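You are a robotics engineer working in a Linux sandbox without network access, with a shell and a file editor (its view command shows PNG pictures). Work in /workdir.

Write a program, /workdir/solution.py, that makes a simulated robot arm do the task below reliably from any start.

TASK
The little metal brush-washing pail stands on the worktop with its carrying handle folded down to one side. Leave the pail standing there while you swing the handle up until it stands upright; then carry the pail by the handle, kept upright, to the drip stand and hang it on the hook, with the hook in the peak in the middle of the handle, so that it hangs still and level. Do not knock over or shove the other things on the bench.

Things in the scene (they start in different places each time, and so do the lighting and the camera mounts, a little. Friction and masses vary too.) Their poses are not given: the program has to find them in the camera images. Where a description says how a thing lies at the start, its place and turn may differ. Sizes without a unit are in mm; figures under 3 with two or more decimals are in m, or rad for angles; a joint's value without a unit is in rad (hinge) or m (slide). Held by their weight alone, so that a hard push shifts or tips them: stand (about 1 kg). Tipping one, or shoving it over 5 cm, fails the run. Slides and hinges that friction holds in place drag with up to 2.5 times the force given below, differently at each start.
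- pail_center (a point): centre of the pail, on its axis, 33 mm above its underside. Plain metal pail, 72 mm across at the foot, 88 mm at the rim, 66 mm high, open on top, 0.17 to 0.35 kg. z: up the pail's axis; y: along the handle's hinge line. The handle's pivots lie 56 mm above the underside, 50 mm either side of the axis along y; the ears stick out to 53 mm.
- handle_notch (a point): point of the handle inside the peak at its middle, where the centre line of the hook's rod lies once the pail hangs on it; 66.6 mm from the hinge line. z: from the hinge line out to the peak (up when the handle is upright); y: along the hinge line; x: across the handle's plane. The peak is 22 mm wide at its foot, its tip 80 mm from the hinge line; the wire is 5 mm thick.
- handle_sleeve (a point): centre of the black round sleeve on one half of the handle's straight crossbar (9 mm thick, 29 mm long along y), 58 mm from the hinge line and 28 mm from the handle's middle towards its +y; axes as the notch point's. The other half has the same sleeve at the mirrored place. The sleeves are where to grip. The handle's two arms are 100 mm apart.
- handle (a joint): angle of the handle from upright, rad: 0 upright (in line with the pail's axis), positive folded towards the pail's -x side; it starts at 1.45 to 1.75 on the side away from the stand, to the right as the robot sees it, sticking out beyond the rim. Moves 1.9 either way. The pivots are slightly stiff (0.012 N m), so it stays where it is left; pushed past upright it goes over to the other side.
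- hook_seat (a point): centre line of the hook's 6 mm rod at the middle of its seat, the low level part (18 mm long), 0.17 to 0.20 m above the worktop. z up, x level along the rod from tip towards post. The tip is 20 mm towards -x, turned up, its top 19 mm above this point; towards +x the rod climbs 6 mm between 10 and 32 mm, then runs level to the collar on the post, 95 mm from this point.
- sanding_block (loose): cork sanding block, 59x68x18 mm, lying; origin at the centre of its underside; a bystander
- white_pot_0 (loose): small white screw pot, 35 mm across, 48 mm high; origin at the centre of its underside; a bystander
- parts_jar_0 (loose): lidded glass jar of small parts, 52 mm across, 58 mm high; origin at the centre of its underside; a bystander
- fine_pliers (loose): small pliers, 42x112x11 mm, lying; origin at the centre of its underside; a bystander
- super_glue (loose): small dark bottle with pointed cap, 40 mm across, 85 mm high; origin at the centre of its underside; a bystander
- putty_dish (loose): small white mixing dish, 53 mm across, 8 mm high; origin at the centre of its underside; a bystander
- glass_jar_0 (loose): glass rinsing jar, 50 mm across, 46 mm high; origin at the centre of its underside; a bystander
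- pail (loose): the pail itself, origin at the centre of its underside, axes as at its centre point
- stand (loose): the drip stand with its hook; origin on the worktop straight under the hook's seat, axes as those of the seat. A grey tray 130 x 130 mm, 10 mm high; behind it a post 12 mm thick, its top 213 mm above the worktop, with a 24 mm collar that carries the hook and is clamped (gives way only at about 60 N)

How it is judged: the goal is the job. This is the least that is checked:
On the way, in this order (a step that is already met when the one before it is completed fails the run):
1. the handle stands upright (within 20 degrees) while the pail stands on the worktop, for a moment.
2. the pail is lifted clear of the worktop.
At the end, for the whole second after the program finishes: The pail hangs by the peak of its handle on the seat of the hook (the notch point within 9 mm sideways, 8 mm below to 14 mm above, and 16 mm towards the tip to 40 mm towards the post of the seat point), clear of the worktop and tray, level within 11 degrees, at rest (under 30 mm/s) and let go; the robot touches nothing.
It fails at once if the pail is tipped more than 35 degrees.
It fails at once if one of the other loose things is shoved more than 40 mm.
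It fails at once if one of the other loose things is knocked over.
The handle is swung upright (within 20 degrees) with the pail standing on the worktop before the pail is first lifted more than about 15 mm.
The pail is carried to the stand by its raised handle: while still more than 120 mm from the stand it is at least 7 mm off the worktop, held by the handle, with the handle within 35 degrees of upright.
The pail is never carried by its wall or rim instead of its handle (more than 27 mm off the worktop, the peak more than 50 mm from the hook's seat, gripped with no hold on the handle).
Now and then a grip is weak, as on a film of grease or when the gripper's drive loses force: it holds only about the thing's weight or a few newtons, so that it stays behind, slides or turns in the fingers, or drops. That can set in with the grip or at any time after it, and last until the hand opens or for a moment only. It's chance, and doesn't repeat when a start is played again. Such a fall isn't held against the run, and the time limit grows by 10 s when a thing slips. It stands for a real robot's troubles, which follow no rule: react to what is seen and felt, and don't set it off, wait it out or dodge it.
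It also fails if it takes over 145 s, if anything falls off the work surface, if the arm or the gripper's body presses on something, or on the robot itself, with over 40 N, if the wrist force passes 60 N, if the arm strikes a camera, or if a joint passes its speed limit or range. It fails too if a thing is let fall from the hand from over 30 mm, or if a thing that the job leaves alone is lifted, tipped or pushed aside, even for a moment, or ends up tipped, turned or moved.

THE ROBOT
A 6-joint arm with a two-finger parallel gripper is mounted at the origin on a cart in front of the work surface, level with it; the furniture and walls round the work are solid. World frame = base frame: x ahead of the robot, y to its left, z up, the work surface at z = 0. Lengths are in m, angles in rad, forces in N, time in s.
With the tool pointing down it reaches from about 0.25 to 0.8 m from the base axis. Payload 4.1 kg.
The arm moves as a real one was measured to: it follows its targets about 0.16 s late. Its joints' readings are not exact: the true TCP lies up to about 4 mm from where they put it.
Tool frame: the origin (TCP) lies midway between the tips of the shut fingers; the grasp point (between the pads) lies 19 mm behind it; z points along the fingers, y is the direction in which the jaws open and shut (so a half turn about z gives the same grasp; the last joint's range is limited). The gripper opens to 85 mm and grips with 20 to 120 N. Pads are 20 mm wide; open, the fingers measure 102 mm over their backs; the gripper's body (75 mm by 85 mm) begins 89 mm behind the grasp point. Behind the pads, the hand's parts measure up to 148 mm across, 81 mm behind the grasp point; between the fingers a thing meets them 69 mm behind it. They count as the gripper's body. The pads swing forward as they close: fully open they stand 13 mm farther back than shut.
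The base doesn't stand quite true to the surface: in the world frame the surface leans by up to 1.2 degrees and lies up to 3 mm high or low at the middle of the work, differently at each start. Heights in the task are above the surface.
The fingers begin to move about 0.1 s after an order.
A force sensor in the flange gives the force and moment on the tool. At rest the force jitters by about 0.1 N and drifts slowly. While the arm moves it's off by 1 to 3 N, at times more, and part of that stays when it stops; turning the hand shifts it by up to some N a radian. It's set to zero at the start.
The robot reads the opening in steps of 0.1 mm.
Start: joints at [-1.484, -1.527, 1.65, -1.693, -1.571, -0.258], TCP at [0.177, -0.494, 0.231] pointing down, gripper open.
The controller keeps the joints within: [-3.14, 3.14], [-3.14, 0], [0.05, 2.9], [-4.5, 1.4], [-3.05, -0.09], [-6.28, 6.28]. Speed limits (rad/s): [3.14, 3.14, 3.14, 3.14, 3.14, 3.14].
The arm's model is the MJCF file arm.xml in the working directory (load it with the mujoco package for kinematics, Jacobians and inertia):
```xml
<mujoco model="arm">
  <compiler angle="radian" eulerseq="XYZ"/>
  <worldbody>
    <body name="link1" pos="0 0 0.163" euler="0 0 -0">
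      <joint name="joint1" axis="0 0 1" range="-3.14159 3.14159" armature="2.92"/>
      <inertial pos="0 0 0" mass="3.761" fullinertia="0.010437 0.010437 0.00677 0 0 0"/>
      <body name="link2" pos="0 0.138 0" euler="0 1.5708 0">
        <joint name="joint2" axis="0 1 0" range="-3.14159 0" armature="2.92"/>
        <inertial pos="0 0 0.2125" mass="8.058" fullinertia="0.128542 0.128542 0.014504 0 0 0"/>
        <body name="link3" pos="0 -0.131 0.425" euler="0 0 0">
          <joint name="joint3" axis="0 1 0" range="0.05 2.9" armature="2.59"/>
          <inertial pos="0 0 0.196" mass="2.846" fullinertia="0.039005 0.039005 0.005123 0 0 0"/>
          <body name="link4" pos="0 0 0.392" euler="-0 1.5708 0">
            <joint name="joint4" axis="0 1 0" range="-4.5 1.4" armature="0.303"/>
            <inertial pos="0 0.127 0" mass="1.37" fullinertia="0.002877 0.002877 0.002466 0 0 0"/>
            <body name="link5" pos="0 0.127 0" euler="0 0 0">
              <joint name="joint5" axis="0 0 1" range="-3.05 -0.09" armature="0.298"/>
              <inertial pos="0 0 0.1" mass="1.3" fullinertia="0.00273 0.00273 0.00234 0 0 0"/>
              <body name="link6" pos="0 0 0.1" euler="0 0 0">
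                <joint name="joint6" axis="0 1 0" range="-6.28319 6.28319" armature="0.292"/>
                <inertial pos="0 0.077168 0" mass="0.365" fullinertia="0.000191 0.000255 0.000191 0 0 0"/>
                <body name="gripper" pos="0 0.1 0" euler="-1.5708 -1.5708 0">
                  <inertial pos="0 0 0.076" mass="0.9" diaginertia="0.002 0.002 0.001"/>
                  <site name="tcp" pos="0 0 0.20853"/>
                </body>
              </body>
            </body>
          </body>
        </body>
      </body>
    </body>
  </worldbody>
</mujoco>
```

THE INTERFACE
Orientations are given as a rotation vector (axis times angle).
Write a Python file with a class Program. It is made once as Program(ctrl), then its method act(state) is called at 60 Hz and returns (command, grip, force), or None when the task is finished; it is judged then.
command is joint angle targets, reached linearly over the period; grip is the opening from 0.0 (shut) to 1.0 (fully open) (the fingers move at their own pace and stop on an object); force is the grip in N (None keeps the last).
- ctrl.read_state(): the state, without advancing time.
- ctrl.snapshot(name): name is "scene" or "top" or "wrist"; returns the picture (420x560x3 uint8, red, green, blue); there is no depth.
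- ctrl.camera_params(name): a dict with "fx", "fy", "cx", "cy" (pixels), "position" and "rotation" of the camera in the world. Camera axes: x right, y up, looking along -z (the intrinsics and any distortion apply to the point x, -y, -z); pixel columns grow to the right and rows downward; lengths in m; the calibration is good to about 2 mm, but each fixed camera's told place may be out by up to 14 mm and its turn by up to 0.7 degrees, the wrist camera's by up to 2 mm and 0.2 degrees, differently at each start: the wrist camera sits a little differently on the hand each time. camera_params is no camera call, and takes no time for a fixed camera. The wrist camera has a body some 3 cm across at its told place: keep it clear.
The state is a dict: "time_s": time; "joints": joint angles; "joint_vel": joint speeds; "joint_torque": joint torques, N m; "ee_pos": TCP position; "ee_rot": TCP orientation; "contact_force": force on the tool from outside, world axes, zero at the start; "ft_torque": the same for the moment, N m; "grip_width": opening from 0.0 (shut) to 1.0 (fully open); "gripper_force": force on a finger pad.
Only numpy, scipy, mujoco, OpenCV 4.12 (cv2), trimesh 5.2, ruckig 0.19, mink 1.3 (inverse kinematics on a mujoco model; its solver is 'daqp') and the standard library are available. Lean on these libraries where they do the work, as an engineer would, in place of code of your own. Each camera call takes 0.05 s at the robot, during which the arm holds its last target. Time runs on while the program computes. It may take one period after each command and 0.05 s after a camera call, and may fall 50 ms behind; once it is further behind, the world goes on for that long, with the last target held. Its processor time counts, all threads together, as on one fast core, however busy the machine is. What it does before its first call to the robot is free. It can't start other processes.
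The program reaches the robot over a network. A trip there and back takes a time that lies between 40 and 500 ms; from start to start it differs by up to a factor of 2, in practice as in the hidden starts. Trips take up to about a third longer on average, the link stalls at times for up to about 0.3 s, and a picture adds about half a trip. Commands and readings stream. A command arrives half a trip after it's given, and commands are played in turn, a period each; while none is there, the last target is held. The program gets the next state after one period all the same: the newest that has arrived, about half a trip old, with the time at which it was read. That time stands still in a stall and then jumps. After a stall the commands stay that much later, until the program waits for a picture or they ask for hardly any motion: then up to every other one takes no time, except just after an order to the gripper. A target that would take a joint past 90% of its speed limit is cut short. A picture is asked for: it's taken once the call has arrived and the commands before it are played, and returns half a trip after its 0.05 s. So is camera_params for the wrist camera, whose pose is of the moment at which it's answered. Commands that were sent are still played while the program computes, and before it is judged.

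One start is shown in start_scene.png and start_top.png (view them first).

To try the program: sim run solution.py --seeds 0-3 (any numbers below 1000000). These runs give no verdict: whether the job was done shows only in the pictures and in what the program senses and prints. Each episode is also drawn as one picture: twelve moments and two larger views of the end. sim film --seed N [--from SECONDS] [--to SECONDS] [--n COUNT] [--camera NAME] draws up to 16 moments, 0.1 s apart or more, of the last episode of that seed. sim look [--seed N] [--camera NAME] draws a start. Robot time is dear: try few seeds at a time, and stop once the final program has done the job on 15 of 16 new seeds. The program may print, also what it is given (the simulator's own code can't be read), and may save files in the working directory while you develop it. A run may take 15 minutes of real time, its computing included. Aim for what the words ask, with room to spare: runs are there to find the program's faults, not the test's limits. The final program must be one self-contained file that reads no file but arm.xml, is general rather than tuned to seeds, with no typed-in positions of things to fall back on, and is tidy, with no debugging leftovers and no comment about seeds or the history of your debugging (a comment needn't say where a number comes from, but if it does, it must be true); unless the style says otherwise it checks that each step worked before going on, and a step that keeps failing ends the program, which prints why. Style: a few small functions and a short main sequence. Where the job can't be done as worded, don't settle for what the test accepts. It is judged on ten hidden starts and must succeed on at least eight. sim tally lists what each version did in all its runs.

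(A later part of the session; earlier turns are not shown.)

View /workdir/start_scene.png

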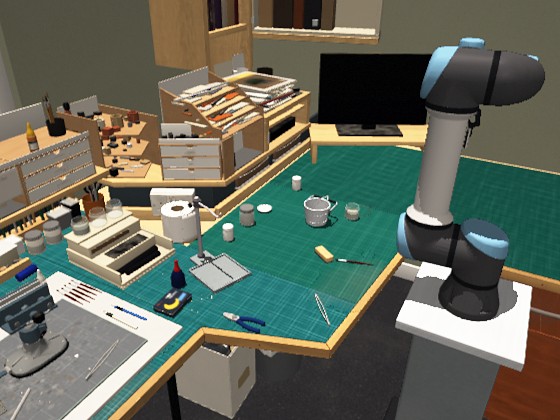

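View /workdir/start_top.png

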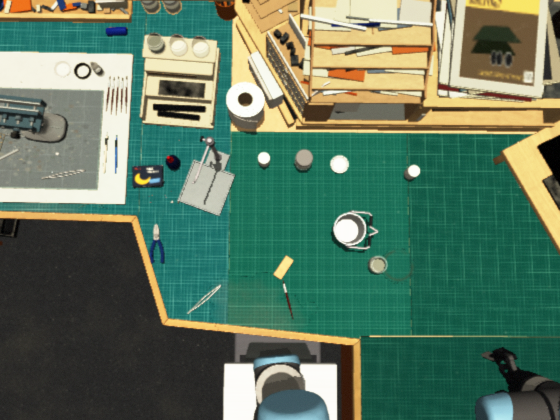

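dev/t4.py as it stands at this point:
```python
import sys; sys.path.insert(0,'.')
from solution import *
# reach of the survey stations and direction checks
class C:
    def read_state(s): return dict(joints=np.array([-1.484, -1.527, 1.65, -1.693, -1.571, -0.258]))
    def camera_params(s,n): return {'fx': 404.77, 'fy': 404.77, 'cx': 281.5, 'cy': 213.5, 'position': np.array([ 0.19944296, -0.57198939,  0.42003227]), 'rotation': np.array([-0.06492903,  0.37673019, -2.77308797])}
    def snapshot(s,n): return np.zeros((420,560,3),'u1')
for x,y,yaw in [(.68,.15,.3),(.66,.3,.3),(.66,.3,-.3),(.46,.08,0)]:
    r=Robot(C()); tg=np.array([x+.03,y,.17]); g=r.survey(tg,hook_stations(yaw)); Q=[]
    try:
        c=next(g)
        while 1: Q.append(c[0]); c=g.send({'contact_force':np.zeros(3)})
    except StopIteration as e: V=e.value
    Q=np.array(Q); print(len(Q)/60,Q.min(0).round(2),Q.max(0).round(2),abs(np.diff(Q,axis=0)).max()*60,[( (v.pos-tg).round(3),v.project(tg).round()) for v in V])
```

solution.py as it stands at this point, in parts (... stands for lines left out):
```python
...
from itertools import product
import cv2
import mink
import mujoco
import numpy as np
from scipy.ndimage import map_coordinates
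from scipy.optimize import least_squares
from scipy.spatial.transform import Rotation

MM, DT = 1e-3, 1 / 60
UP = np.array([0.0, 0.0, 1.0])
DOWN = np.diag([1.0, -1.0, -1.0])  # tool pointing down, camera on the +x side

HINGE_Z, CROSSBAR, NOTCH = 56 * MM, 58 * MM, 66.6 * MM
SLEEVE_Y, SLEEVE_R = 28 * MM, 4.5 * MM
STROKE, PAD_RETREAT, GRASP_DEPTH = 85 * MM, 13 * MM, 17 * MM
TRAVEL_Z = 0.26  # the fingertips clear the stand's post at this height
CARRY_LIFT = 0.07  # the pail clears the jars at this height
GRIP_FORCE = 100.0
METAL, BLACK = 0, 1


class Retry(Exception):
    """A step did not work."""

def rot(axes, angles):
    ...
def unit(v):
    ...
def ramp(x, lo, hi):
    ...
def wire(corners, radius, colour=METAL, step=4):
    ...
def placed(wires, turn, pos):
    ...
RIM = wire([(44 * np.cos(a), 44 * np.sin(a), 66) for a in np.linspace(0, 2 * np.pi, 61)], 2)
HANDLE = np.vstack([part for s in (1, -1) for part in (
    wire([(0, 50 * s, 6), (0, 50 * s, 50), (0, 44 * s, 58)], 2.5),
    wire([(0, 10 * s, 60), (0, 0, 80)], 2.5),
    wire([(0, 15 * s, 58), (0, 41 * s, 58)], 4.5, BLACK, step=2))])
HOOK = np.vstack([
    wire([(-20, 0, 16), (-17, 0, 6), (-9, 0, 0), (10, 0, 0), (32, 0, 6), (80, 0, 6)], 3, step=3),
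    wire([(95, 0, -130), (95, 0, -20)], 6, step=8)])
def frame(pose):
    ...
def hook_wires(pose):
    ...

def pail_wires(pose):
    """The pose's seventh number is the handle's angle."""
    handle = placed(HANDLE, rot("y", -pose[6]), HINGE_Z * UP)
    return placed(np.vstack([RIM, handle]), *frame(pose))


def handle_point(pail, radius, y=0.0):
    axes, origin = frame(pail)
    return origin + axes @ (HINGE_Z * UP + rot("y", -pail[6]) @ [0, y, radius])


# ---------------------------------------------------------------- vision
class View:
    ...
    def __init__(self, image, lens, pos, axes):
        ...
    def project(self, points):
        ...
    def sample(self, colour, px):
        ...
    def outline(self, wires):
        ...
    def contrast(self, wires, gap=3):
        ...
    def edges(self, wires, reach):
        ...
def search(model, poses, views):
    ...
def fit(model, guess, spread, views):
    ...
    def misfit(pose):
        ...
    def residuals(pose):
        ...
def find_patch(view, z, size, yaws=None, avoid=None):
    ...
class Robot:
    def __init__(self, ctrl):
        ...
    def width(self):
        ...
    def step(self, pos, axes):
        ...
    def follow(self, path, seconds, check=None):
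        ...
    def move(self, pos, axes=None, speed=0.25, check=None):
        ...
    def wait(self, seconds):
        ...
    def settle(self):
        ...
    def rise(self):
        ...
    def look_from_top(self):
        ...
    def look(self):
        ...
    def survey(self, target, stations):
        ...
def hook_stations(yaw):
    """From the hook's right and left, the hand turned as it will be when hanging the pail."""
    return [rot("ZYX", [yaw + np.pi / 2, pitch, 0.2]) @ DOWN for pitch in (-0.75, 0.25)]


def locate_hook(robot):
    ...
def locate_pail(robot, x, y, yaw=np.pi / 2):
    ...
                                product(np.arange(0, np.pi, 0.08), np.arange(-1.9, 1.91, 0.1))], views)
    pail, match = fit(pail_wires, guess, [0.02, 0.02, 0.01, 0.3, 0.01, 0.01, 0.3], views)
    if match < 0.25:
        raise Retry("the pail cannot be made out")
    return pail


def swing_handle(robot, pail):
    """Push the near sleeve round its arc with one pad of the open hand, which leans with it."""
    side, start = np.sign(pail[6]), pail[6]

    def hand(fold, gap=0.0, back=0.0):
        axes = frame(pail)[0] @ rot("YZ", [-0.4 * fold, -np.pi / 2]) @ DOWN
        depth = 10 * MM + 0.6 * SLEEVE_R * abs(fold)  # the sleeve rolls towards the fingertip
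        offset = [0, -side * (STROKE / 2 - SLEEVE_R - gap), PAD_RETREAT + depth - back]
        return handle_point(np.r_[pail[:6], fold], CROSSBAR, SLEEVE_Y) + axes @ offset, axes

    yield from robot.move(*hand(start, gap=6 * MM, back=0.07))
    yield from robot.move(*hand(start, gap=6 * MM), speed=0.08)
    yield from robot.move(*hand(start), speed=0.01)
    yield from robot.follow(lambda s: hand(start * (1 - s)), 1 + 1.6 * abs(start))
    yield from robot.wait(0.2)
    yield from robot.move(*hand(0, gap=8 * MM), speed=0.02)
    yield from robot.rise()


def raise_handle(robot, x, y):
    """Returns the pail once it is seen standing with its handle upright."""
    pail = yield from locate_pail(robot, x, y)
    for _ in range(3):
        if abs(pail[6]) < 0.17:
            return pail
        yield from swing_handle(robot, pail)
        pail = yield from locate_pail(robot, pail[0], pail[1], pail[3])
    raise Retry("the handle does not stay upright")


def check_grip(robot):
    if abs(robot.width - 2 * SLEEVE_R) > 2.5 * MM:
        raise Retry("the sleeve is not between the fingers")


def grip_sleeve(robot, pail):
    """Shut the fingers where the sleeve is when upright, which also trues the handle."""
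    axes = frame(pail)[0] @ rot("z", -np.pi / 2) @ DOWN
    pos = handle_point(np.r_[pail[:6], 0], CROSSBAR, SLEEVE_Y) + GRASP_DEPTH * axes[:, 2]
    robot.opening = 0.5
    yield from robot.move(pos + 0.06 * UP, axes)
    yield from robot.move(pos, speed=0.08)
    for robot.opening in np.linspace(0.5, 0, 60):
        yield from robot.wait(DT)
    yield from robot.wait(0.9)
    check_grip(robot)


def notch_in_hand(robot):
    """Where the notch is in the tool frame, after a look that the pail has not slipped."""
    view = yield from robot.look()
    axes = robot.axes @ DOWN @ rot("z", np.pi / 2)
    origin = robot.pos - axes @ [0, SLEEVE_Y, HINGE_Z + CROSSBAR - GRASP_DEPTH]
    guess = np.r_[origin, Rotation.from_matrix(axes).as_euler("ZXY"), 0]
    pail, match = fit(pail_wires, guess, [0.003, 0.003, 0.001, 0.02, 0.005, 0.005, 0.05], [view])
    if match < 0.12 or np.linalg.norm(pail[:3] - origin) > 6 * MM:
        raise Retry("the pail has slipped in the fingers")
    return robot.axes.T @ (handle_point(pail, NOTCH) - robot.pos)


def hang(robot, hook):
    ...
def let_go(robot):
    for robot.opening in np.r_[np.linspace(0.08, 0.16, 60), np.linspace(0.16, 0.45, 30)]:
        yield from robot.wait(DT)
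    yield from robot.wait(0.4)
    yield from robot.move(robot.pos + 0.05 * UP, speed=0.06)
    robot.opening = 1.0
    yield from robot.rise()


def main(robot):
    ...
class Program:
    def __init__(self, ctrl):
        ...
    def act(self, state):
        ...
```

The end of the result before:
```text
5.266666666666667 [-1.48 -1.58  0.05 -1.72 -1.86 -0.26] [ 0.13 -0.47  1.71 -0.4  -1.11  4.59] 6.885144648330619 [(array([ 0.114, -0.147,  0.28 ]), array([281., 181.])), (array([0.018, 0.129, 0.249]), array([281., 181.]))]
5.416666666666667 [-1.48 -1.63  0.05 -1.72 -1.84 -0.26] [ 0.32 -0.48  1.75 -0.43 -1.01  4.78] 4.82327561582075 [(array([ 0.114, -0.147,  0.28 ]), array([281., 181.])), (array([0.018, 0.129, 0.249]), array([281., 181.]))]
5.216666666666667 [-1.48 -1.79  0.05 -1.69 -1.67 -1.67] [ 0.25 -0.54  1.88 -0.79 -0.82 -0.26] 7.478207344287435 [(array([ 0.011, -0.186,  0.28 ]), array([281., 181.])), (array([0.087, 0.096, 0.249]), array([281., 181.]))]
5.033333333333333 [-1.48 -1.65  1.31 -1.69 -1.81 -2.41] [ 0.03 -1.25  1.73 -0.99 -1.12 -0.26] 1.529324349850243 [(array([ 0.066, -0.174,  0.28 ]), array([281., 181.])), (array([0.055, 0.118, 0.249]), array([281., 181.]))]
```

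```bash
cd /workdir; python - <<'E'
s=open('solution.py').read()
s=s.replace("pitch, 0.2]) @ DOWN","pitch, -0.3]) @ DOWN")
s=s.replace("""    yield from robot.rise()
    hook = yield""","""    yield from robot.rise()
    yield from robot.move(np.array([0.4, -0.2, TRAVEL_Z]), DOWN)
    hook = yield""")
open('solution.py','w').write(s)
s=open('dev/t4.py').read()
s=s.replace("g=r.survey(tg,hook_stations(yaw));","g=G(r,tg,yaw);").replace("for x,y,yaw in","def G(r,tg,yaw):\n    yield from r.move(np.array([0.4, -0.2, TRAVEL_Z]), DOWN)\n    return (yield from r.survey(tg,hook_stations(yaw)))\nfor x,y,yaw in")
open('dev/t4.py','w').write(s)
E
python dev/t4.py; cat solution.py dev/wrap.py > dbg.py; sim run dbg.py --seeds 0
```

```text
5.383333333333334 [-1.48 -1.74  1.18 -2.09 -1.74 -2.35] [ 0.08 -1.1   1.8  -1.33 -0.83 -0.26] 1.6261708760338633 [(array([-0.044, -0.193,  0.279]), array([281., 181.])), (array([-0.114,  0.089,  0.247]), array([281., 181.]))]
5.383333333333334 [-1.48 -1.74  1.35 -2.   -1.82 -2.07] [ 0.33 -1.21  1.8  -1.61 -0.78 -0.26] 1.8225528252936618 [(array([-0.044, -0.193,  0.279]), array([282., 181.])), (array([-0.114,  0.089,  0.247]), array([281., 181.]))]
5.15 [-1.48 -1.83  1.04 -2.47 -1.95 -1.17] [ 0.41 -1.05  2.01 -1.61 -0.91 -0.26] 1.8226799019633688 [(array([-0.145, -0.135,  0.279]), array([282., 181.])), (array([-0.044,  0.138,  0.247]), array([282., 181.]))]
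5.1 [-1.48 -1.94  1.65 -2.02 -1.82 -2.51] [ 0.04 -1.53  2.02 -1.29 -0.88 -0.26] 1.8892205358646352 [(array([-0.099, -0.172,  0.279]), array([282., 181.])), (array([-0.083,  0.119,  0.247]), array([281., 181.]))]
seed 0: ran (38.43 s, 2.42 s of it while the program computed)
  peaks (forces smoothed over 0.04 s; joint_speed as a share of its limit): {'wrist_N': 4.1, 'joint_speed': 0.55}
  printed:
    7.51 fit hook_wires [663.7 144.6 200.1] [0.173 0.001 0.   ] match 0.82 d [-2.3 -1.4  0.1]
    12.37 fit pail_wires [539.5 -19.9   0.8] [ 1.055  0.003 -0.001  1.62 ] match 0.67 d [-1.5  1.1  0.8]
    23.76 fit pail_wires [544.3 -13.6   0.7] [ 0.907  0.003 -0.003  0.2  ] match 0.54 d [-1.2  0.4  0.7]
    32.59 fit pail_wires [547.4 -10.9   1. ] [ 0.806  0.003 -0.003  0.12 ] match 0.55 d [ 0.2 -0.3  1. ]
    36.81 grip_sleeve RETRY the sleeve is not between the fingers
    gave up: the sleeve is not between the fingers
    data/r_4494_153.pkl [(2.5, 'locate_hook'), (7.51, 'raise_handle'), (7.51, 'locate_pail'), (12.37, 'swing_handle'), (21.14, 'locate_pail'), (23.76, 'swing_handle'), (29.97, 'locate_pail'), (32.59, 'grip_sleeve')] min q3 1.42
seed 0 drawn, picture: /workdir/pics/film_5_0.png
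1 run
```

```bash
cd /workdir; sim film --seed 0 --from 13.5 --to 20 --n 12 --camera wrist; cat > dev/show.py <<'E'
import sys,pickle; sys.path.insert(0,'.')
from solution import *
def draw(v,image,wires,S=2,half=120):
    im = cv2.resize(image[..., ::-1], None, fx=S, fy=S, interpolation=cv2.INTER_CUBIC)
    px, _ = v.outline(wires); ok = v.edges(wires, 2.5)[2]
    for q, k in zip(px.reshape(-1, 2), ok.ravel()):
        cv2.circle(im, tuple(np.round((q + .5) * S - .5).astype(int).tolist()), 1, (0, 0, 255) if k else (255, 128, 0), -1)
    c = (px.reshape(-1,2).max(0)+px.reshape(-1,2).min(0))/2
    return cv2.getRectSubPix(im, (2*half*S, 2*half*S), tuple((c * S).round().tolist()))
def sheet(O,name='m.png',n=4):
    while len(O)%n: O.append(O[0]*0)
    cv2.imwrite(name,np.vstack([np.hstack(O[k:k+n]) for k in range(0,len(O),n)]))
if __name__=='__main__':
    L=pickle.load(open(sys.argv[1],'rb')); O=[]
    for n,g,s,ids,r,w in L['fits'][int(sys.argv[2]) if len(sys.argv)>2 else 0:]:
        for i in ids:
            O.append(draw(View(*L['views'][i][:4]),L['views'][i][0],w)); cv2.putText(O[-1],str(L['views'][i][4]),(5,20),0,.6,(0,255,255),2)
    sheet(O)
E
cat > dev/tr.py <<'E'
import sys,pickle,numpy as np
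np.set_printoptions(precision=2,suppress=True,linewidth=200)
L=pickle.load(open(sys.argv[1],'rb')); T=np.array(L['trace'])
a,b,n=map(float,sys.argv[2:5])
for r in T[(T[:,0]>=a)&(T[:,0]<=b)][::int(n)]: print('%.2f'%r[0],(r[1:4]*1e3).round(1),'cmdz %.1f'%(r[14]*1e3),'F',r[4:7],'M',(r[7:10]*1e3).round(0),'w %.1f g %.1f o %.1f'%(r[10],r[11],r[15]*85))
E
python dev/show.py data/r_4494_153.pkl; python dev/tr.py data/r_4494_153.pkl 14 20 15;python dev/tr.py data/r_4494_153.pkl 34.5 40 8; ls -t pics | head -2
```

View /workdir/m.png

View /workdir/pics/film_5_0.png

```text
picture: /workdir/pics/part_0_0.png
14.01 [511.5  16.7 260. ] cmdz 214.9 F [-6.   -2.48 -1.36] M [164. 475.   9.] w 85.0 g 0.0 o 85.0
14.26 [510.7  14.  254. ] cmdz 148.2 F [-6.12 -1.6  -1.15] M [236. 443.  42.] w 85.0 g 0.0 o 85.0
14.51 [503.6  -6.1 211.2] cmdz 109.9 F [-5.24 -0.97  2.65] M [-125.  411.   47.] w 85.0 g 0.0 o 85.0
14.75 [493.2 -35.8 148.8] cmdz 106.1 F [-5.34 -2.37  0.26] M [-767.  529.   61.] w 85.0 g 0.0 o 85.0
15.01 [487.2 -54.6 111.6] cmdz 87.3 F [-5.57 -1.94  0.39] M [-991.  641.  106.] w 85.0 g 0.0 o 85.0
15.27 [487.8 -55.2 104.5] cmdz 59.7 F [-4.83 -1.24  2.08] M [-890.  589.  106.] w 85.0 g 0.0 o 85.0
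15.51 [495.  -42.8  85.4] cmdz 51.5 F [-4.48 -1.37  1.86] M [-890.  560.   78.] w 85.0 g 0.0 o 85.0
15.76 [504.2 -25.9  60. ] cmdz 52.7 F [-3.05 -0.16  0.94] M [-870.  574.  106.] w 85.0 g 0.0 o 85.0
16.00 [507.1 -20.4  52. ] cmdz 55.0 F [-4.5  -0.14  1.97] M [-860.  570.  124.] w 85.0 g 0.0 o 85.0
16.26 [508.3 -18.5  52.9] cmdz 55.1 F [-4.64 -0.75  1.95] M [-872.  562.  108.] w 85.0 g 0.0 o 85.0
16.50 [509.6 -16.3  54.8] cmdz 55.9 F [-4.2  -0.47  1.24] M [-863.  573.  104.] w 85.0 g 0.0 o 85.0
16.76 [509.7 -16.   55.1] cmdz 58.1 F [-4.56 -0.21  1.15] M [-887.  580.  110.] w 85.0 g 0.0 o 85.0
17.02 [509.7 -16.   55.7] cmdz 62.0 F [-4.29 -0.99  1.4 ] M [-870.  570.   92.] w 85.0 g 0.0 o 85.0
17.25 [509.6 -16.1  57.4] cmdz 67.7 F [-5.3  -1.13  0.82] M [-977.  613.   81.] w 85.0 g 0.2 o 85.0
17.50 [509.7 -16.   60.8] cmdz 74.5 F [-5.21 -1.9   0.1 ] M [-980.  680.   94.] w 85.0 g 0.3 o 85.0
17.77 [510.2 -15.2  66.4] cmdz 81.4 F [-5.65 -0.62  0.12] M [-869.  630.  120.] w 85.0 g 0.3 o 85.0
18.01 [511.4 -13.1  72.8] cmdz 87.2 F [-4.75 -0.65  0.59] M [-784.  542.   74.] w 85.0 g 0.3 o 85.0
18.26 [513.6  -9.2  79.7] cmdz 91.2 F [-5.15 -1.51  0.38] M [-682.  552.   81.] w 85.0 g 0.2 o 85.0
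18.51 [516.9  -3.5  85.8] cmdz 93.0 F [-5.04 -0.84  0.51] M [-563.  458.   49.] w 85.0 g 0.2 o 85.0
18.76 [520.9   3.5  90.2] cmdz 93.3 F [-4.7  -0.71  0.77] M [-439.  396.   55.] w 85.0 g 0.2 o 85.0
19.01 [525.   10.7  92.6] cmdz 92.8 F [-5.27 -1.47 -0.74] M [-323.  358.   51.] w 85.0 g 0.2 o 85.0
19.26 [528.6  17.1  93.2] cmdz 92.2 F [-5.36 -0.67 -0.39] M [-214.  270.   26.] w 85.0 g 0.2 o 85.0
19.50 [531.3  21.8  93. ] cmdz 92.0 F [-4.45 -0.49 -0.02] M [-149.  261.   21.] w 85.0 g 0.2 o 85.0
19.75 [533.   24.9  92.3] cmdz 91.9 F [-5.03 -0.84  0.01] M [-84. 239.  15.] w 85.0 g 0.2 o 85.0
34.50 [528.3  10.8 168.8] cmdz 129.3 F [-2.51 -0.46 -0.62] M [-60. 115.   5.] w 42.5 g 0.0 o 42.5
34.64 [527.4   8.4 159.7] cmdz 110.7 F [-2.94  0.37  0.42] M [-11. 106.  15.] w 42.5 g 0.0 o 42.5
34.77 [527.4   8.1 154.2] cmdz 99.8 F [-2.36  0.65  1.21] M [ -7. 109.  17.] w 42.5 g 0.0 o 42.5
34.91 [527.5   8.  141.7] cmdz 98.1 F [-3.75  0.74  0.65] M [-26. 113.  25.] w 42.5 g 0.0 o 42.5
35.04 [527.4   8.  124. ] cmdz 98.1 F [-2.27  0.68 -0.4 ] M [10. 98. 18.] w 42.5 g 0.0 o 36.7
35.17 [527.2   8.1 108.3] cmdz 98.1 F [-3.31 -0.75 -0.21] M [-14. 126.  15.] w 42.5 g 0.0 o 31.0
35.31 [527.2   8.1 100.5] cmdz 98.1 F [-4.23  0.36  0.81] M [  8. 106.  -1.] w 42.5 g 0.0 o 25.2
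35.43 [527.2   8.1  98.5] cmdz 98.1 F [-2.7  -0.69 -0.23] M [-30. 102.  24.] w 39.2 g 0.0 o 19.4
35.58 [527.2   8.1  98.1] cmdz 98.1 F [-3.14 -0.45  0.03] M [-28. 118.  12.] w 33.0 g 0.0 o 13.7
35.70 [527.2   8.1  98.1] cmdz 98.1 F [-3.24 -0.65 -0.01] M [-20. 109.   7.] w 27.7 g 0.0 o 7.9
35.84 [527.3   8.1  98.1] cmdz 98.1 F [-3.17 -0.4   0.29] M [-90. 180.  16.] w 21.5 g 0.2 o 2.2
35.98 [527.2   8.   98.1] cmdz 98.1 F [-3.42 -1.15  0.19] M [-92. 205.   6.] w 15.8 g 0.2 o 0.0
36.12 [527.2   8.   98.1] cmdz 98.1 F [-3.38 -0.73  0.47] M [-72. 170.   4.] w 9.7 g 0.5 o 0.0
36.24 [527.3   8.   98.2] cmdz 98.1 F [-3.4  -0.65  3.1 ] M [-56. 243.   1.] w 5.5 g 42.7 o 0.0
36.37 [527.4   8.   98.3] cmdz 98.1 F [-3.43 -0.16  3.55] M [-56. 317.   4.] w 2.8 g 85.9 o 0.0
36.51 [527.4   8.   98.4] cmdz 98.1 F [-3.62 -0.41  3.6 ] M [-34. 309.   2.] w 2.8 g 85.9 o 0.0
36.64 [527.4   8.   98.3] cmdz 98.1 F [-3.28 -0.45  3.27] M [-38. 318. -12.] w 2.8 g 85.9 o 0.0
36.77 [527.4   8.   98.3] cmdz 98.1 F [-3.61 -0.49  3.37] M [-52. 300. -14.] w 2.8 g 85.9 o 0.0
part_0_0.png
film_5_0.png
```

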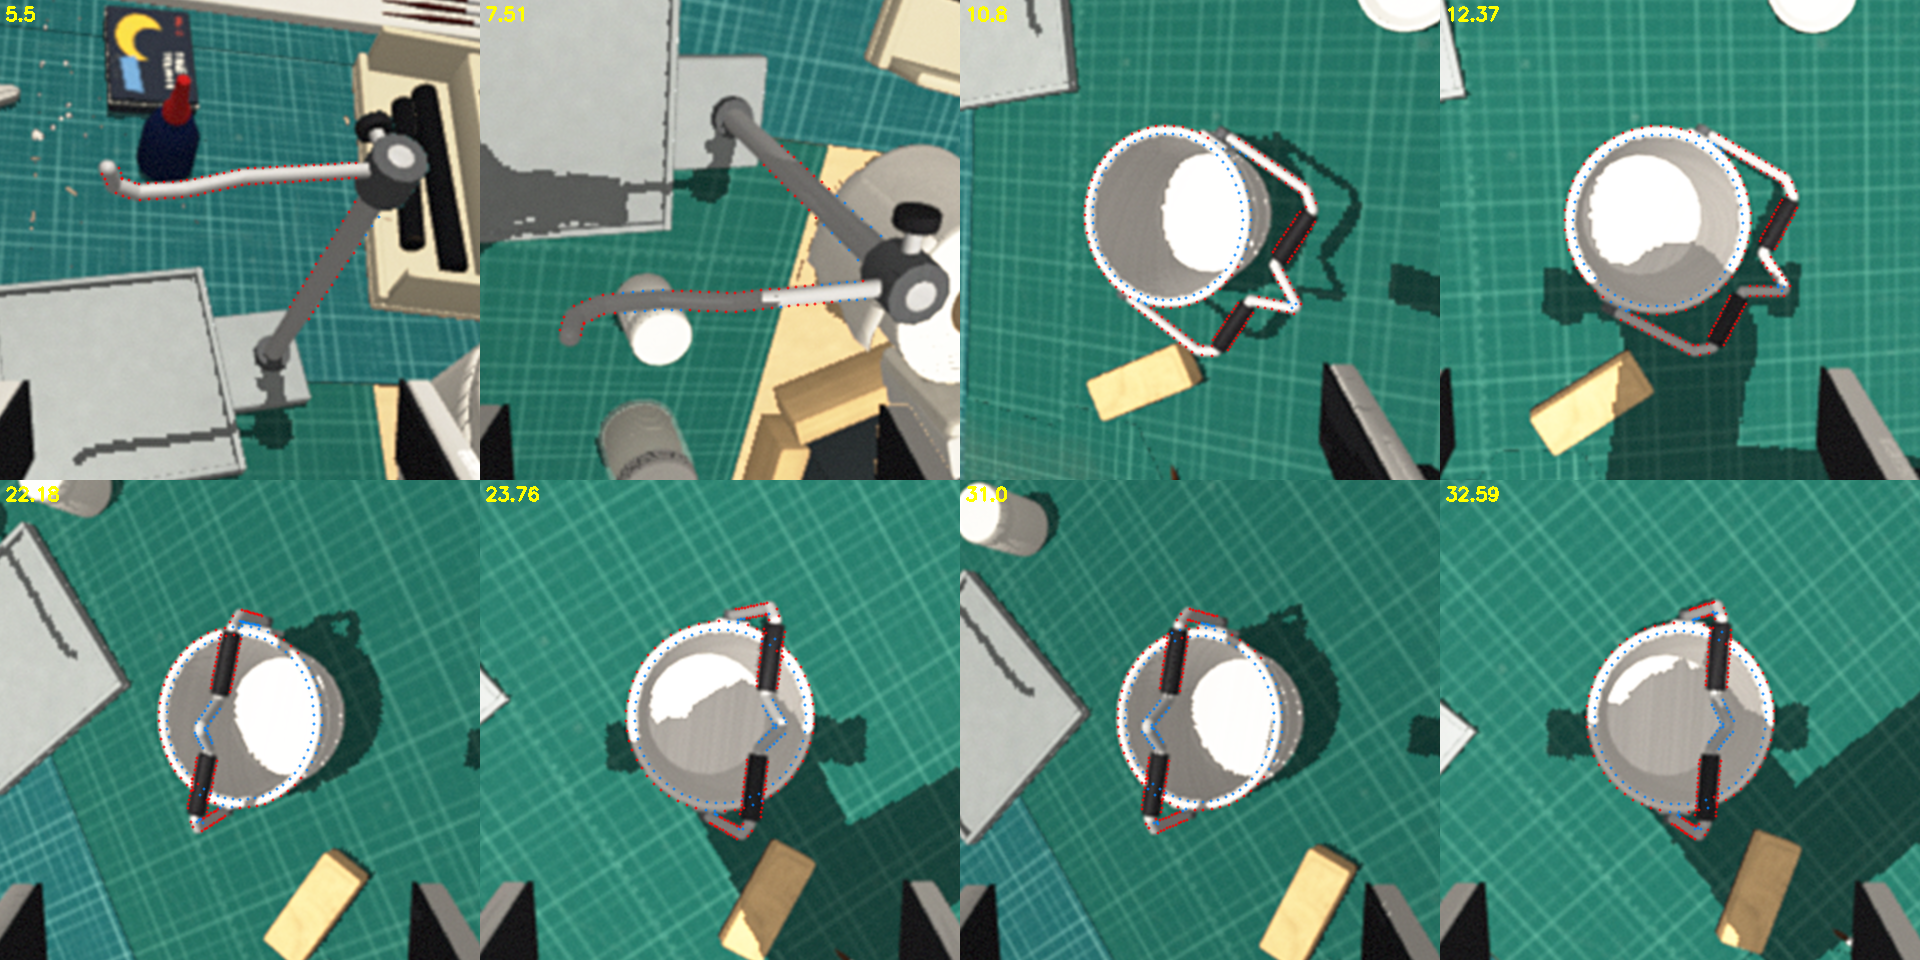

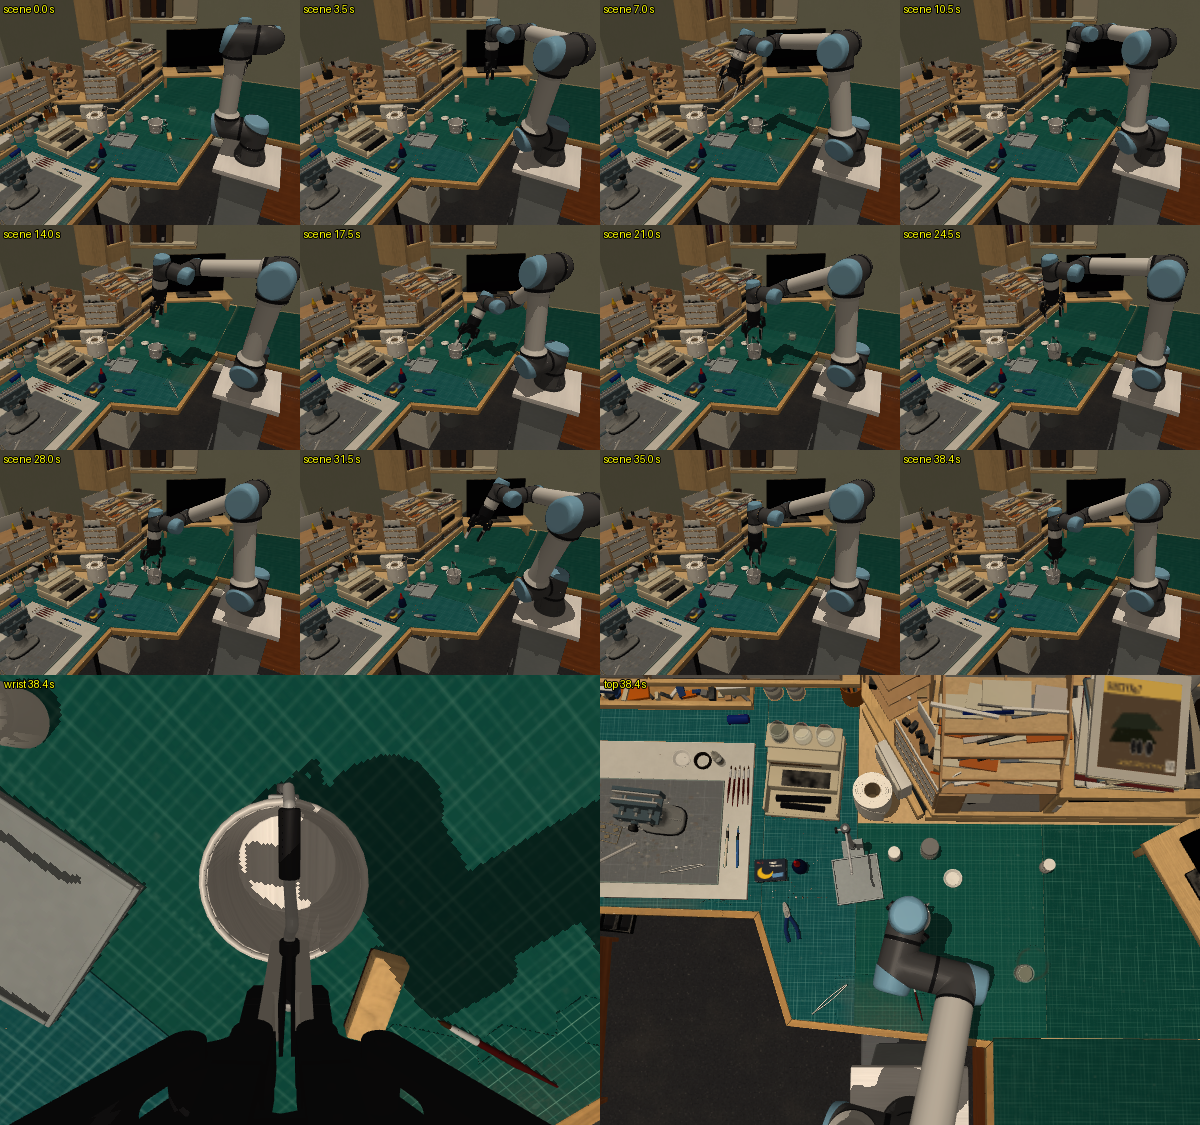

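View /workdir/pics/part_0_0.png

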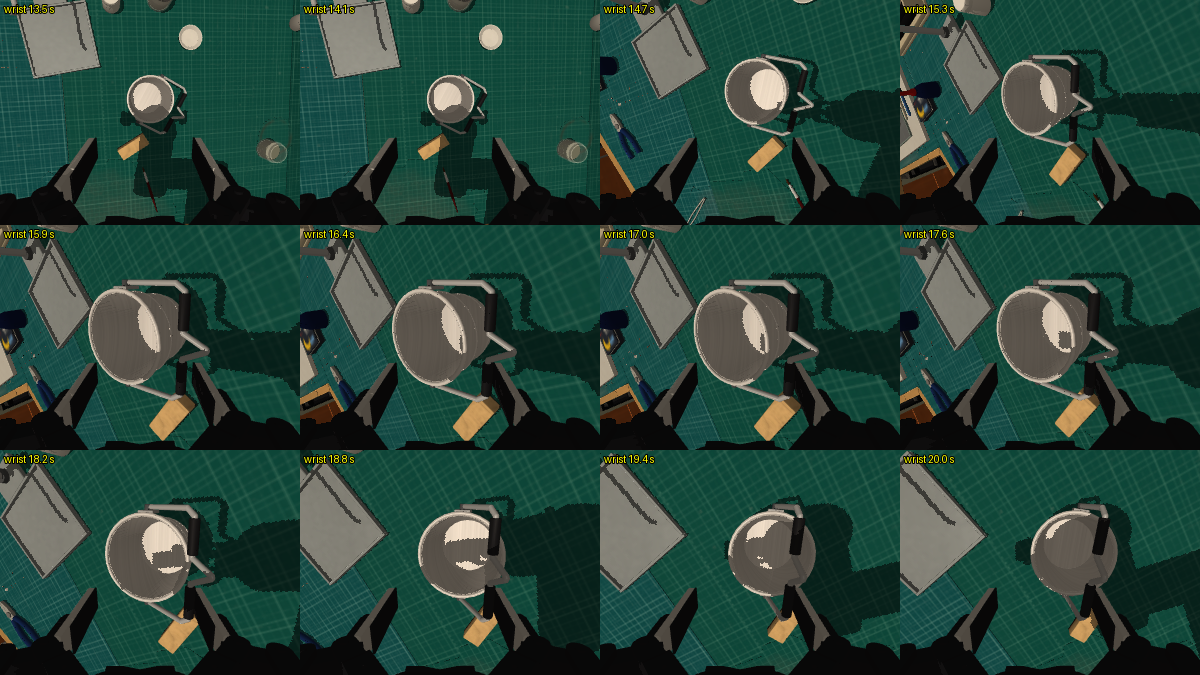

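```bash
cd /workdir; python - <<'E'
s=open('solution.py').read()
a=s.index("def swing_handle"); b=s.index("def raise_handle")
s=s[:a]+'''def hand_axes(pail, lean):
    """Jaws across the handle, camera over its far half, hand leaning the way the handle folds."""
    return frame(pail)[0] @ rot("YZ", [-lean, -np.pi / 2]) @ DOWN


def swing_handle(robot, pail):
    """Push the peak round its arc with one pad of the open hand.

    The peak gives the longest lever and no twist. The pad slides so that its friction draws
    the handle up, and near upright holds the pail down, rather than shoving it sideways.
    """
    side, start = np.sign(pail[6]), pail[6]

    def hand(fold, gap=0.0, back=0.0):
        axes = hand_axes(pail, 0.62 * np.tanh(fold / 0.75))
        overlap = (7 + 5.5 * abs(abs(fold) - 0.35)) * MM
        offset = [0, -side * (STROKE / 2 - WIRE_R - gap), PAD_RETREAT + overlap - back]
        return handle_point(pail, fold, PEAK) + axes @ offset, axes

    yield from robot.move(*hand(start, gap=5 * MM, back=0.07))
    yield from robot.move(*hand(start, gap=5 * MM), speed=0.08)
    yield from robot.move(*hand(start), speed=0.01)
    yield from robot.follow(lambda s: hand(start * (1 - s)), 1 + 1.6 * abs(start))
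    yield from robot.wait(0.2)
    yield from robot.move(*hand(0, gap=8 * MM), speed=0.02)
    yield from robot.rise()


'''+s[b:]
a=s.index("def check_grip"); b=s.index("def notch_in_hand")
s=s[:a]+'''def check_grip(robot):
    if not 3.5 * MM < robot.width < 10 * MM:  # the pads give a little round the 9 mm sleeve
        raise Retry("the sleeve is not between the fingers")


def grip_sleeve(robot, pail):
    """Grip the near sleeve in line with the handle, then turn the handle fully upright."""
    def hand(fold, back=0.0):
        axes = hand_axes(pail, fold)
        return handle_point(pail, fold, CROSSBAR, SLEEVE_Y) + (GRASP_DEPTH - back) * axes[:, 2], axes

    robot.opening = 0.4
    yield from robot.move(*hand(pail[6], back=0.06))
    yield from robot.move(*hand(pail[6]), speed=0.08)
    for robot.opening in np.linspace(0.4, 0, 60):
        yield from robot.wait(DT)
    yield from robot.wait(0.9)
    check_grip(robot)
    yield from robot.follow(lambda s: hand(pail[6] * (1 - s)), 0.3 + 4 * abs(pail[6]))


'''+s[b:]
s=s.replace('''def handle_point(pail, radius, y=0.0):''','''def handle_point(pail, fold, radius, y=0.0):''').replace('''rot("y", -pail[6]) @ [0, y, radius]''','''rot("y", -fold) @ [0, y, radius]''')
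s=s.replace("handle_point(pail, NOTCH)","handle_point(pail, pail[6], NOTCH)")
s=s.replace("HINGE_Z, CROSSBAR, NOTCH = 56 * MM, 58 * MM, 66.6 * MM","HINGE_Z, CROSSBAR, NOTCH, PEAK = 56 * MM, 58 * MM, 66.6 * MM, 80 * MM")
s=s.replace("SLEEVE_Y, SLEEVE_R = 28 * MM, 4.5 * MM","SLEEVE_Y, WIRE_R = 28 * MM, 2.5 * MM").replace("GRIP_FORCE = 100.0","GRIP_FORCE = 50.0")
s=s.replace("abs(pail[6]) < 0.17","abs(pail[6]) < 0.22")
open('solution.py','w').write(s)
E
cat solution.py dev/wrap.py > dbg.py; sim run dbg.py --seeds 0
```

```text
seed 0: ran (39.59 s, 1.63 s of it while the program computed)
  peaks (forces smoothed over 0.04 s; joint_speed as a share of its limit): {'wrist_N': 4.2, 'joint_speed': 0.54}
  printed:
    7.54 fit hook_wires [663.7 144.6 200.1] [0.173 0.001 0.   ] match 0.82 d [-2.3 -1.4  0.1]
    12.47 fit pail_wires [539.5 -20.    0.8] [ 1.055  0.003 -0.002  1.62 ] match 0.67 d [-1.5  1.   0.8]
    23.52 fit pail_wires [540.  -18.8   0.6] [ 1.05   0.002 -0.002  0.021] match 0.54 d [0.6 1.1 0.6]
    29.51 fit pail_wires [539.3 -18.8  69.9] [ 1.046  0.002 -0.003  0.001] match 0.36 d [-0.7 -0.  -0.7]
    29.51 notch_in_hand [ 27.4   0.5 -24.9]
    33.38 fit pail_wires [565.2 127.4 113.6] [-2.97   0.    -0.    -0.001] match 0.31 d [ 0.6 -0.4 -0.6]
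    33.38 notch_in_hand [ 27.5   0.5 -25. ]
    37.97 hang RETRY the arm does not reach its target
    gave up: the arm does not reach its target
    data/r_4494_153.pkl [(2.56, 'locate_hook'), (7.54, 'raise_handle'), (7.54, 'locate_pail'), (12.47, 'swing_handle'), (20.88, 'locate_pail'), (23.52, 'grip_sleeve'), (28.27, 'hang'), (29.15, 'notch_in_hand'), (33.03, 'notch_in_hand')] min q3 1.23
seed 0 drawn, picture: /workdir/pics/film_6_0.png
1 run
```

```bash
cd /workdir; python dev/show.py data/r_4494_153.pkl 2; python dev/tr.py data/r_4494_153.pkl 26.5 38 12
```

View /workdir/m.png

View /workdir/pics/film_6_0.png

```text
26.50 [515.3  -5.9  98.2] cmdz 97.6 F [-4.89 -0.74  0.48] M [-72. 178.  42.] w 31.6 g 0.0 o 16.7
26.69 [515.4  -5.9  97.7] cmdz 97.6 F [-4.73 -0.71  0.05] M [-63. 184.  52.] w 25.6 g 0.0 o 9.8
26.89 [515.4  -5.9  97.6] cmdz 97.6 F [-4.73 -0.81  0.05] M [-65. 181.  19.] w 18.7 g 0.0 o 2.9
26.92 [515.4  -5.9  97.6] cmdz 97.6 F [-4.72 -1.08 -0.07] M [-60. 188.  20.] w 17.7 g 0.0 o 0.0
27.29 [515.4  -5.9  97.7] cmdz 97.6 F [-4.83 -0.55  0.9 ] M [  6. 253.  43.] w 7.8 g 12.8 o 0.0
27.49 [515.5  -5.9  97.8] cmdz 97.6 F [-5.15 -0.03  3.52] M [ 68. 385.  53.] w 5.1 g 46.7 o 0.0
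27.69 [515.5  -5.9  97.8] cmdz 97.6 F [-5.08 -0.24  2.72] M [ 86. 371.  41.] w 4.9 g 50.1 o 0.0
27.90 [515.5  -5.9  97.8] cmdz 97.6 F [-5.57 -0.45  2.99] M [ 67. 357.  52.] w 4.9 g 50.1 o 0.0
28.10 [515.5  -5.9  97.8] cmdz 97.6 F [-5.23 -0.35  3.02] M [ 83. 346.  41.] w 4.9 g 50.1 o 0.0
28.29 [515.5  -5.9  97.8] cmdz 97.7 F [-5.29 -0.06  3.12] M [ 63. 357.  55.] w 4.9 g 50.1 o 0.0
28.49 [515.5  -5.8  97.8] cmdz 106.0 F [-5.2  -0.83  2.6 ] M [ 36. 391.  43.] w 4.9 g 50.2 o 0.0
28.70 [515.8  -5.3  97.8] cmdz 131.4 F [-4.35 -0.29  2.02] M [-58. 304.  26.] w 4.9 g 50.1 o 0.0
28.89 [515.4  -5.1 100.7] cmdz 157.8 F [-4.33 -0.91 -3.75] M [  4. 217.  15.] w 4.9 g 49.6 o 0.0
29.09 [515.6  -5.1 118.3] cmdz 167.5 F [-3.39 -1.11 -3.46] M [ -1. 232.   8.] w 4.9 g 49.6 o 0.0
29.29 [515.8  -5.2 145.2] cmdz 167.6 F [-5.24 -1.12 -2.85] M [ 27. 245.  23.] w 4.9 g 49.6 o 0.0
29.49 [515.8  -5.2 163.2] cmdz 167.6 F [-4.61  0.03 -2.76] M [ 23. 236.  15.] w 4.9 g 49.6 o 0.0
30.15 [515.6  -5.1 167.4] cmdz 167.6 F [-4.4  -0.24 -3.76] M [ 34. 215.  22.] w 4.9 g 49.6 o 0.0
30.42 [515.6  -5.1 167.4] cmdz 167.6 F [-4.04  0.05 -3.98] M [ 47. 226.  24.] w 4.9 g 49.6 o 0.0
30.62 [515.6  -5.1 167.4] cmdz 167.6 F [-4.3   0.15 -3.44] M [ 26. 243.  29.] w 4.9 g 49.6 o 0.0
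30.82 [515.8  -4.5 167.4] cmdz 167.6 F [-4.29 -0.55 -2.89] M [ 24. 231.  28.] w 4.9 g 49.6 o 0.0
31.02 [516.7  -1.8 167.4] cmdz 167.6 F [-4.72 -0.89 -3.35] M [-48. 234.  17.] w 4.9 g 49.6 o 0.0
31.23 [518.9   4.6 167.4] cmdz 167.6 F [-3.93 -1.55 -3.41] M [-79. 268.  17.] w 4.9 g 49.6 o 0.0
31.42 [522.   13.9 167.4] cmdz 167.6 F [-6.77 -3.45 -3.56] M [-90. 320.  40.] w 4.9 g 49.6 o 0.0
31.61 [526.   25.9 167.4] cmdz 167.6 F [-7.35 -4.01 -2.59] M [-178.  321.   55.] w 4.9 g 49.6 o 0.0
31.81 [530.8  40.3 167.4] cmdz 167.6 F [-7.06 -5.39 -2.63] M [-246.  333.   78.] w 4.9 g 49.6 o 0.0
32.02 [536.   55.9 167.4] cmdz 167.6 F [-7.13 -6.75 -1.95] M [-291.  275.   87.] w 4.9 g 49.6 o 0.0
32.22 [540.6  69.9 167.4] cmdz 167.6 F [-6.12 -8.93 -3.48] M [-336.  252.   94.] w 4.9 g 49.6 o 0.0
32.42 [544.5  81.5 167.4] cmdz 167.6 F [ -5.61 -10.27  -2.6 ] M [-407.  171.  111.] w 4.9 g 49.6 o 0.0
32.62 [547.3  89.9 167.4] cmdz 169.3 F [ -4.58 -11.47  -2.43] M [-440.  169.  127.] w 4.9 g 49.6 o 0.0
32.82 [548.9  94.7 167.4] cmdz 196.3 F [ -4.19 -11.34  -2.49] M [-432.  157.  113.] w 4.9 g 49.6 o 0.0
33.02 [549.5  96.5 167.4] cmdz 211.2 F [ -4.07 -11.04  -2.91] M [-443.  113.  108.] w 4.9 g 49.6 o 0.0
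33.22 [552.2  97.3 173.5] cmdz 211.2 F [ -2.57 -10.53  -4.6 ] M [-483.  210.  102.] w 4.9 g 49.6 o 0.0
33.97 [569.3 100.3 210.9] cmdz 211.2 F [ -3.96 -11.15  -3.65] M [-445.  101.  126.] w 4.9 g 49.6 o 0.0
34.17 [569.3 100.3 210.9] cmdz 211.2 F [ -3.6  -11.14  -3.86] M [-451.  105.  108.] w 4.9 g 49.6 o 0.0
34.38 [569.3 100.3 210.9] cmdz 211.1 F [ -3.31 -11.    -3.6 ] M [-451.  110.   95.] w 4.9 g 49.6 o 0.0
34.57 [571.8 100.7 210.9] cmdz 211.1 F [ -4.77 -11.04  -2.48] M [-462.  188.  121.] w 4.9 g 49.6 o 0.0
34.76 [583.5 102.7 211. ] cmdz 211.1 F [ -3.02 -11.36  -2.68] M [-488.  205.  115.] w 4.9 g 49.6 o 0.0
34.97 [608.4 107.  211. ] cmdz 211.0 F [ -3.93 -12.1   -3.79] M [-441.  136.  113.] w 4.9 g 49.6 o 0.0
35.17 [636.4 111.9 210.9] cmdz 211.0 F [ -3.68 -11.14  -2.81] M [-456.   91.   94.] w 4.9 g 49.6 o 0.0
35.37 [657.6 115.6 210.7] cmdz 207.6 F [ -2.3  -11.13  -2.57] M [-480.  -13.  114.] w 4.9 g 49.6 o 0.0
35.57 [666.4 117.2 210.6] cmdz 194.9 F [ -3.38 -11.85  -3.04] M [-475.   70.  103.] w 4.9 g 49.6 o 0.0
35.76 [667.8 117.4 209.5] cmdz 182.7 F [ -3.15 -11.1   -2.95] M [-475.  103.  124.] w 4.9 g 49.6 o 0.0
35.97 [667.9 117.5 200.5] cmdz 180.0 F [ -3.1  -11.1   -1.96] M [-453.  101.  116.] w 4.9 g 49.6 o 0.0
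36.17 [667.8 117.5 187. ] cmdz 180.0 F [ -3.18 -11.11  -2.91] M [-454.   81.  115.] w 4.9 g 49.6 o 0.0
36.36 [667.8 117.5 180.8] cmdz 180.0 F [ -4.41 -11.19  -3.91] M [-431.  122.  104.] w 4.9 g 49.6 o 0.0
36.57 [667.8 117.5 179.7] cmdz 180.0 F [ -3.96 -10.68  -3.09] M [-444.  119.   92.] w 4.9 g 49.6 o 0.0
36.76 [667.8 117.5 179.7] cmdz 180.0 F [ -3.75 -10.69  -2.92] M [-434.  130.  120.] w 4.9 g 49.6 o 0.0
36.97 [667.8 117.5 179.7] cmdz 180.0 F [ -4.11 -10.8   -3.13] M [-443.  130.  104.] w 4.9 g 49.6 o 0.0
37.17 [667.8 117.5 179.7] cmdz 180.0 F [ -4.03 -10.73  -3.  ] M [-445.  128.  101.] w 4.9 g 49.6 o 0.0
37.37 [667.8 117.5 179.7] cmdz 180.0 F [ -4.16 -10.7   -2.91] M [-438.  130.  112.] w 4.9 g 49.6 o 0.0
37.57 [667.8 117.5 179.7] cmdz 180.0 F [ -3.97 -11.05  -3.37] M [-431.  116.  110.] w 4.9 g 49.6 o 0.0
37.77 [667.8 117.5 179.7] cmdz 180.0 F [ -4.39 -10.98  -3.32] M [-443.  143.  104.] w 4.9 g 49.6 o 0.0
37.97 [667.8 117.5 179.7] cmdz 180.0 F [ -4.36 -11.    -3.12] M [-445.  130.  115.] w 4.9 g 49.6 o 0.0
```

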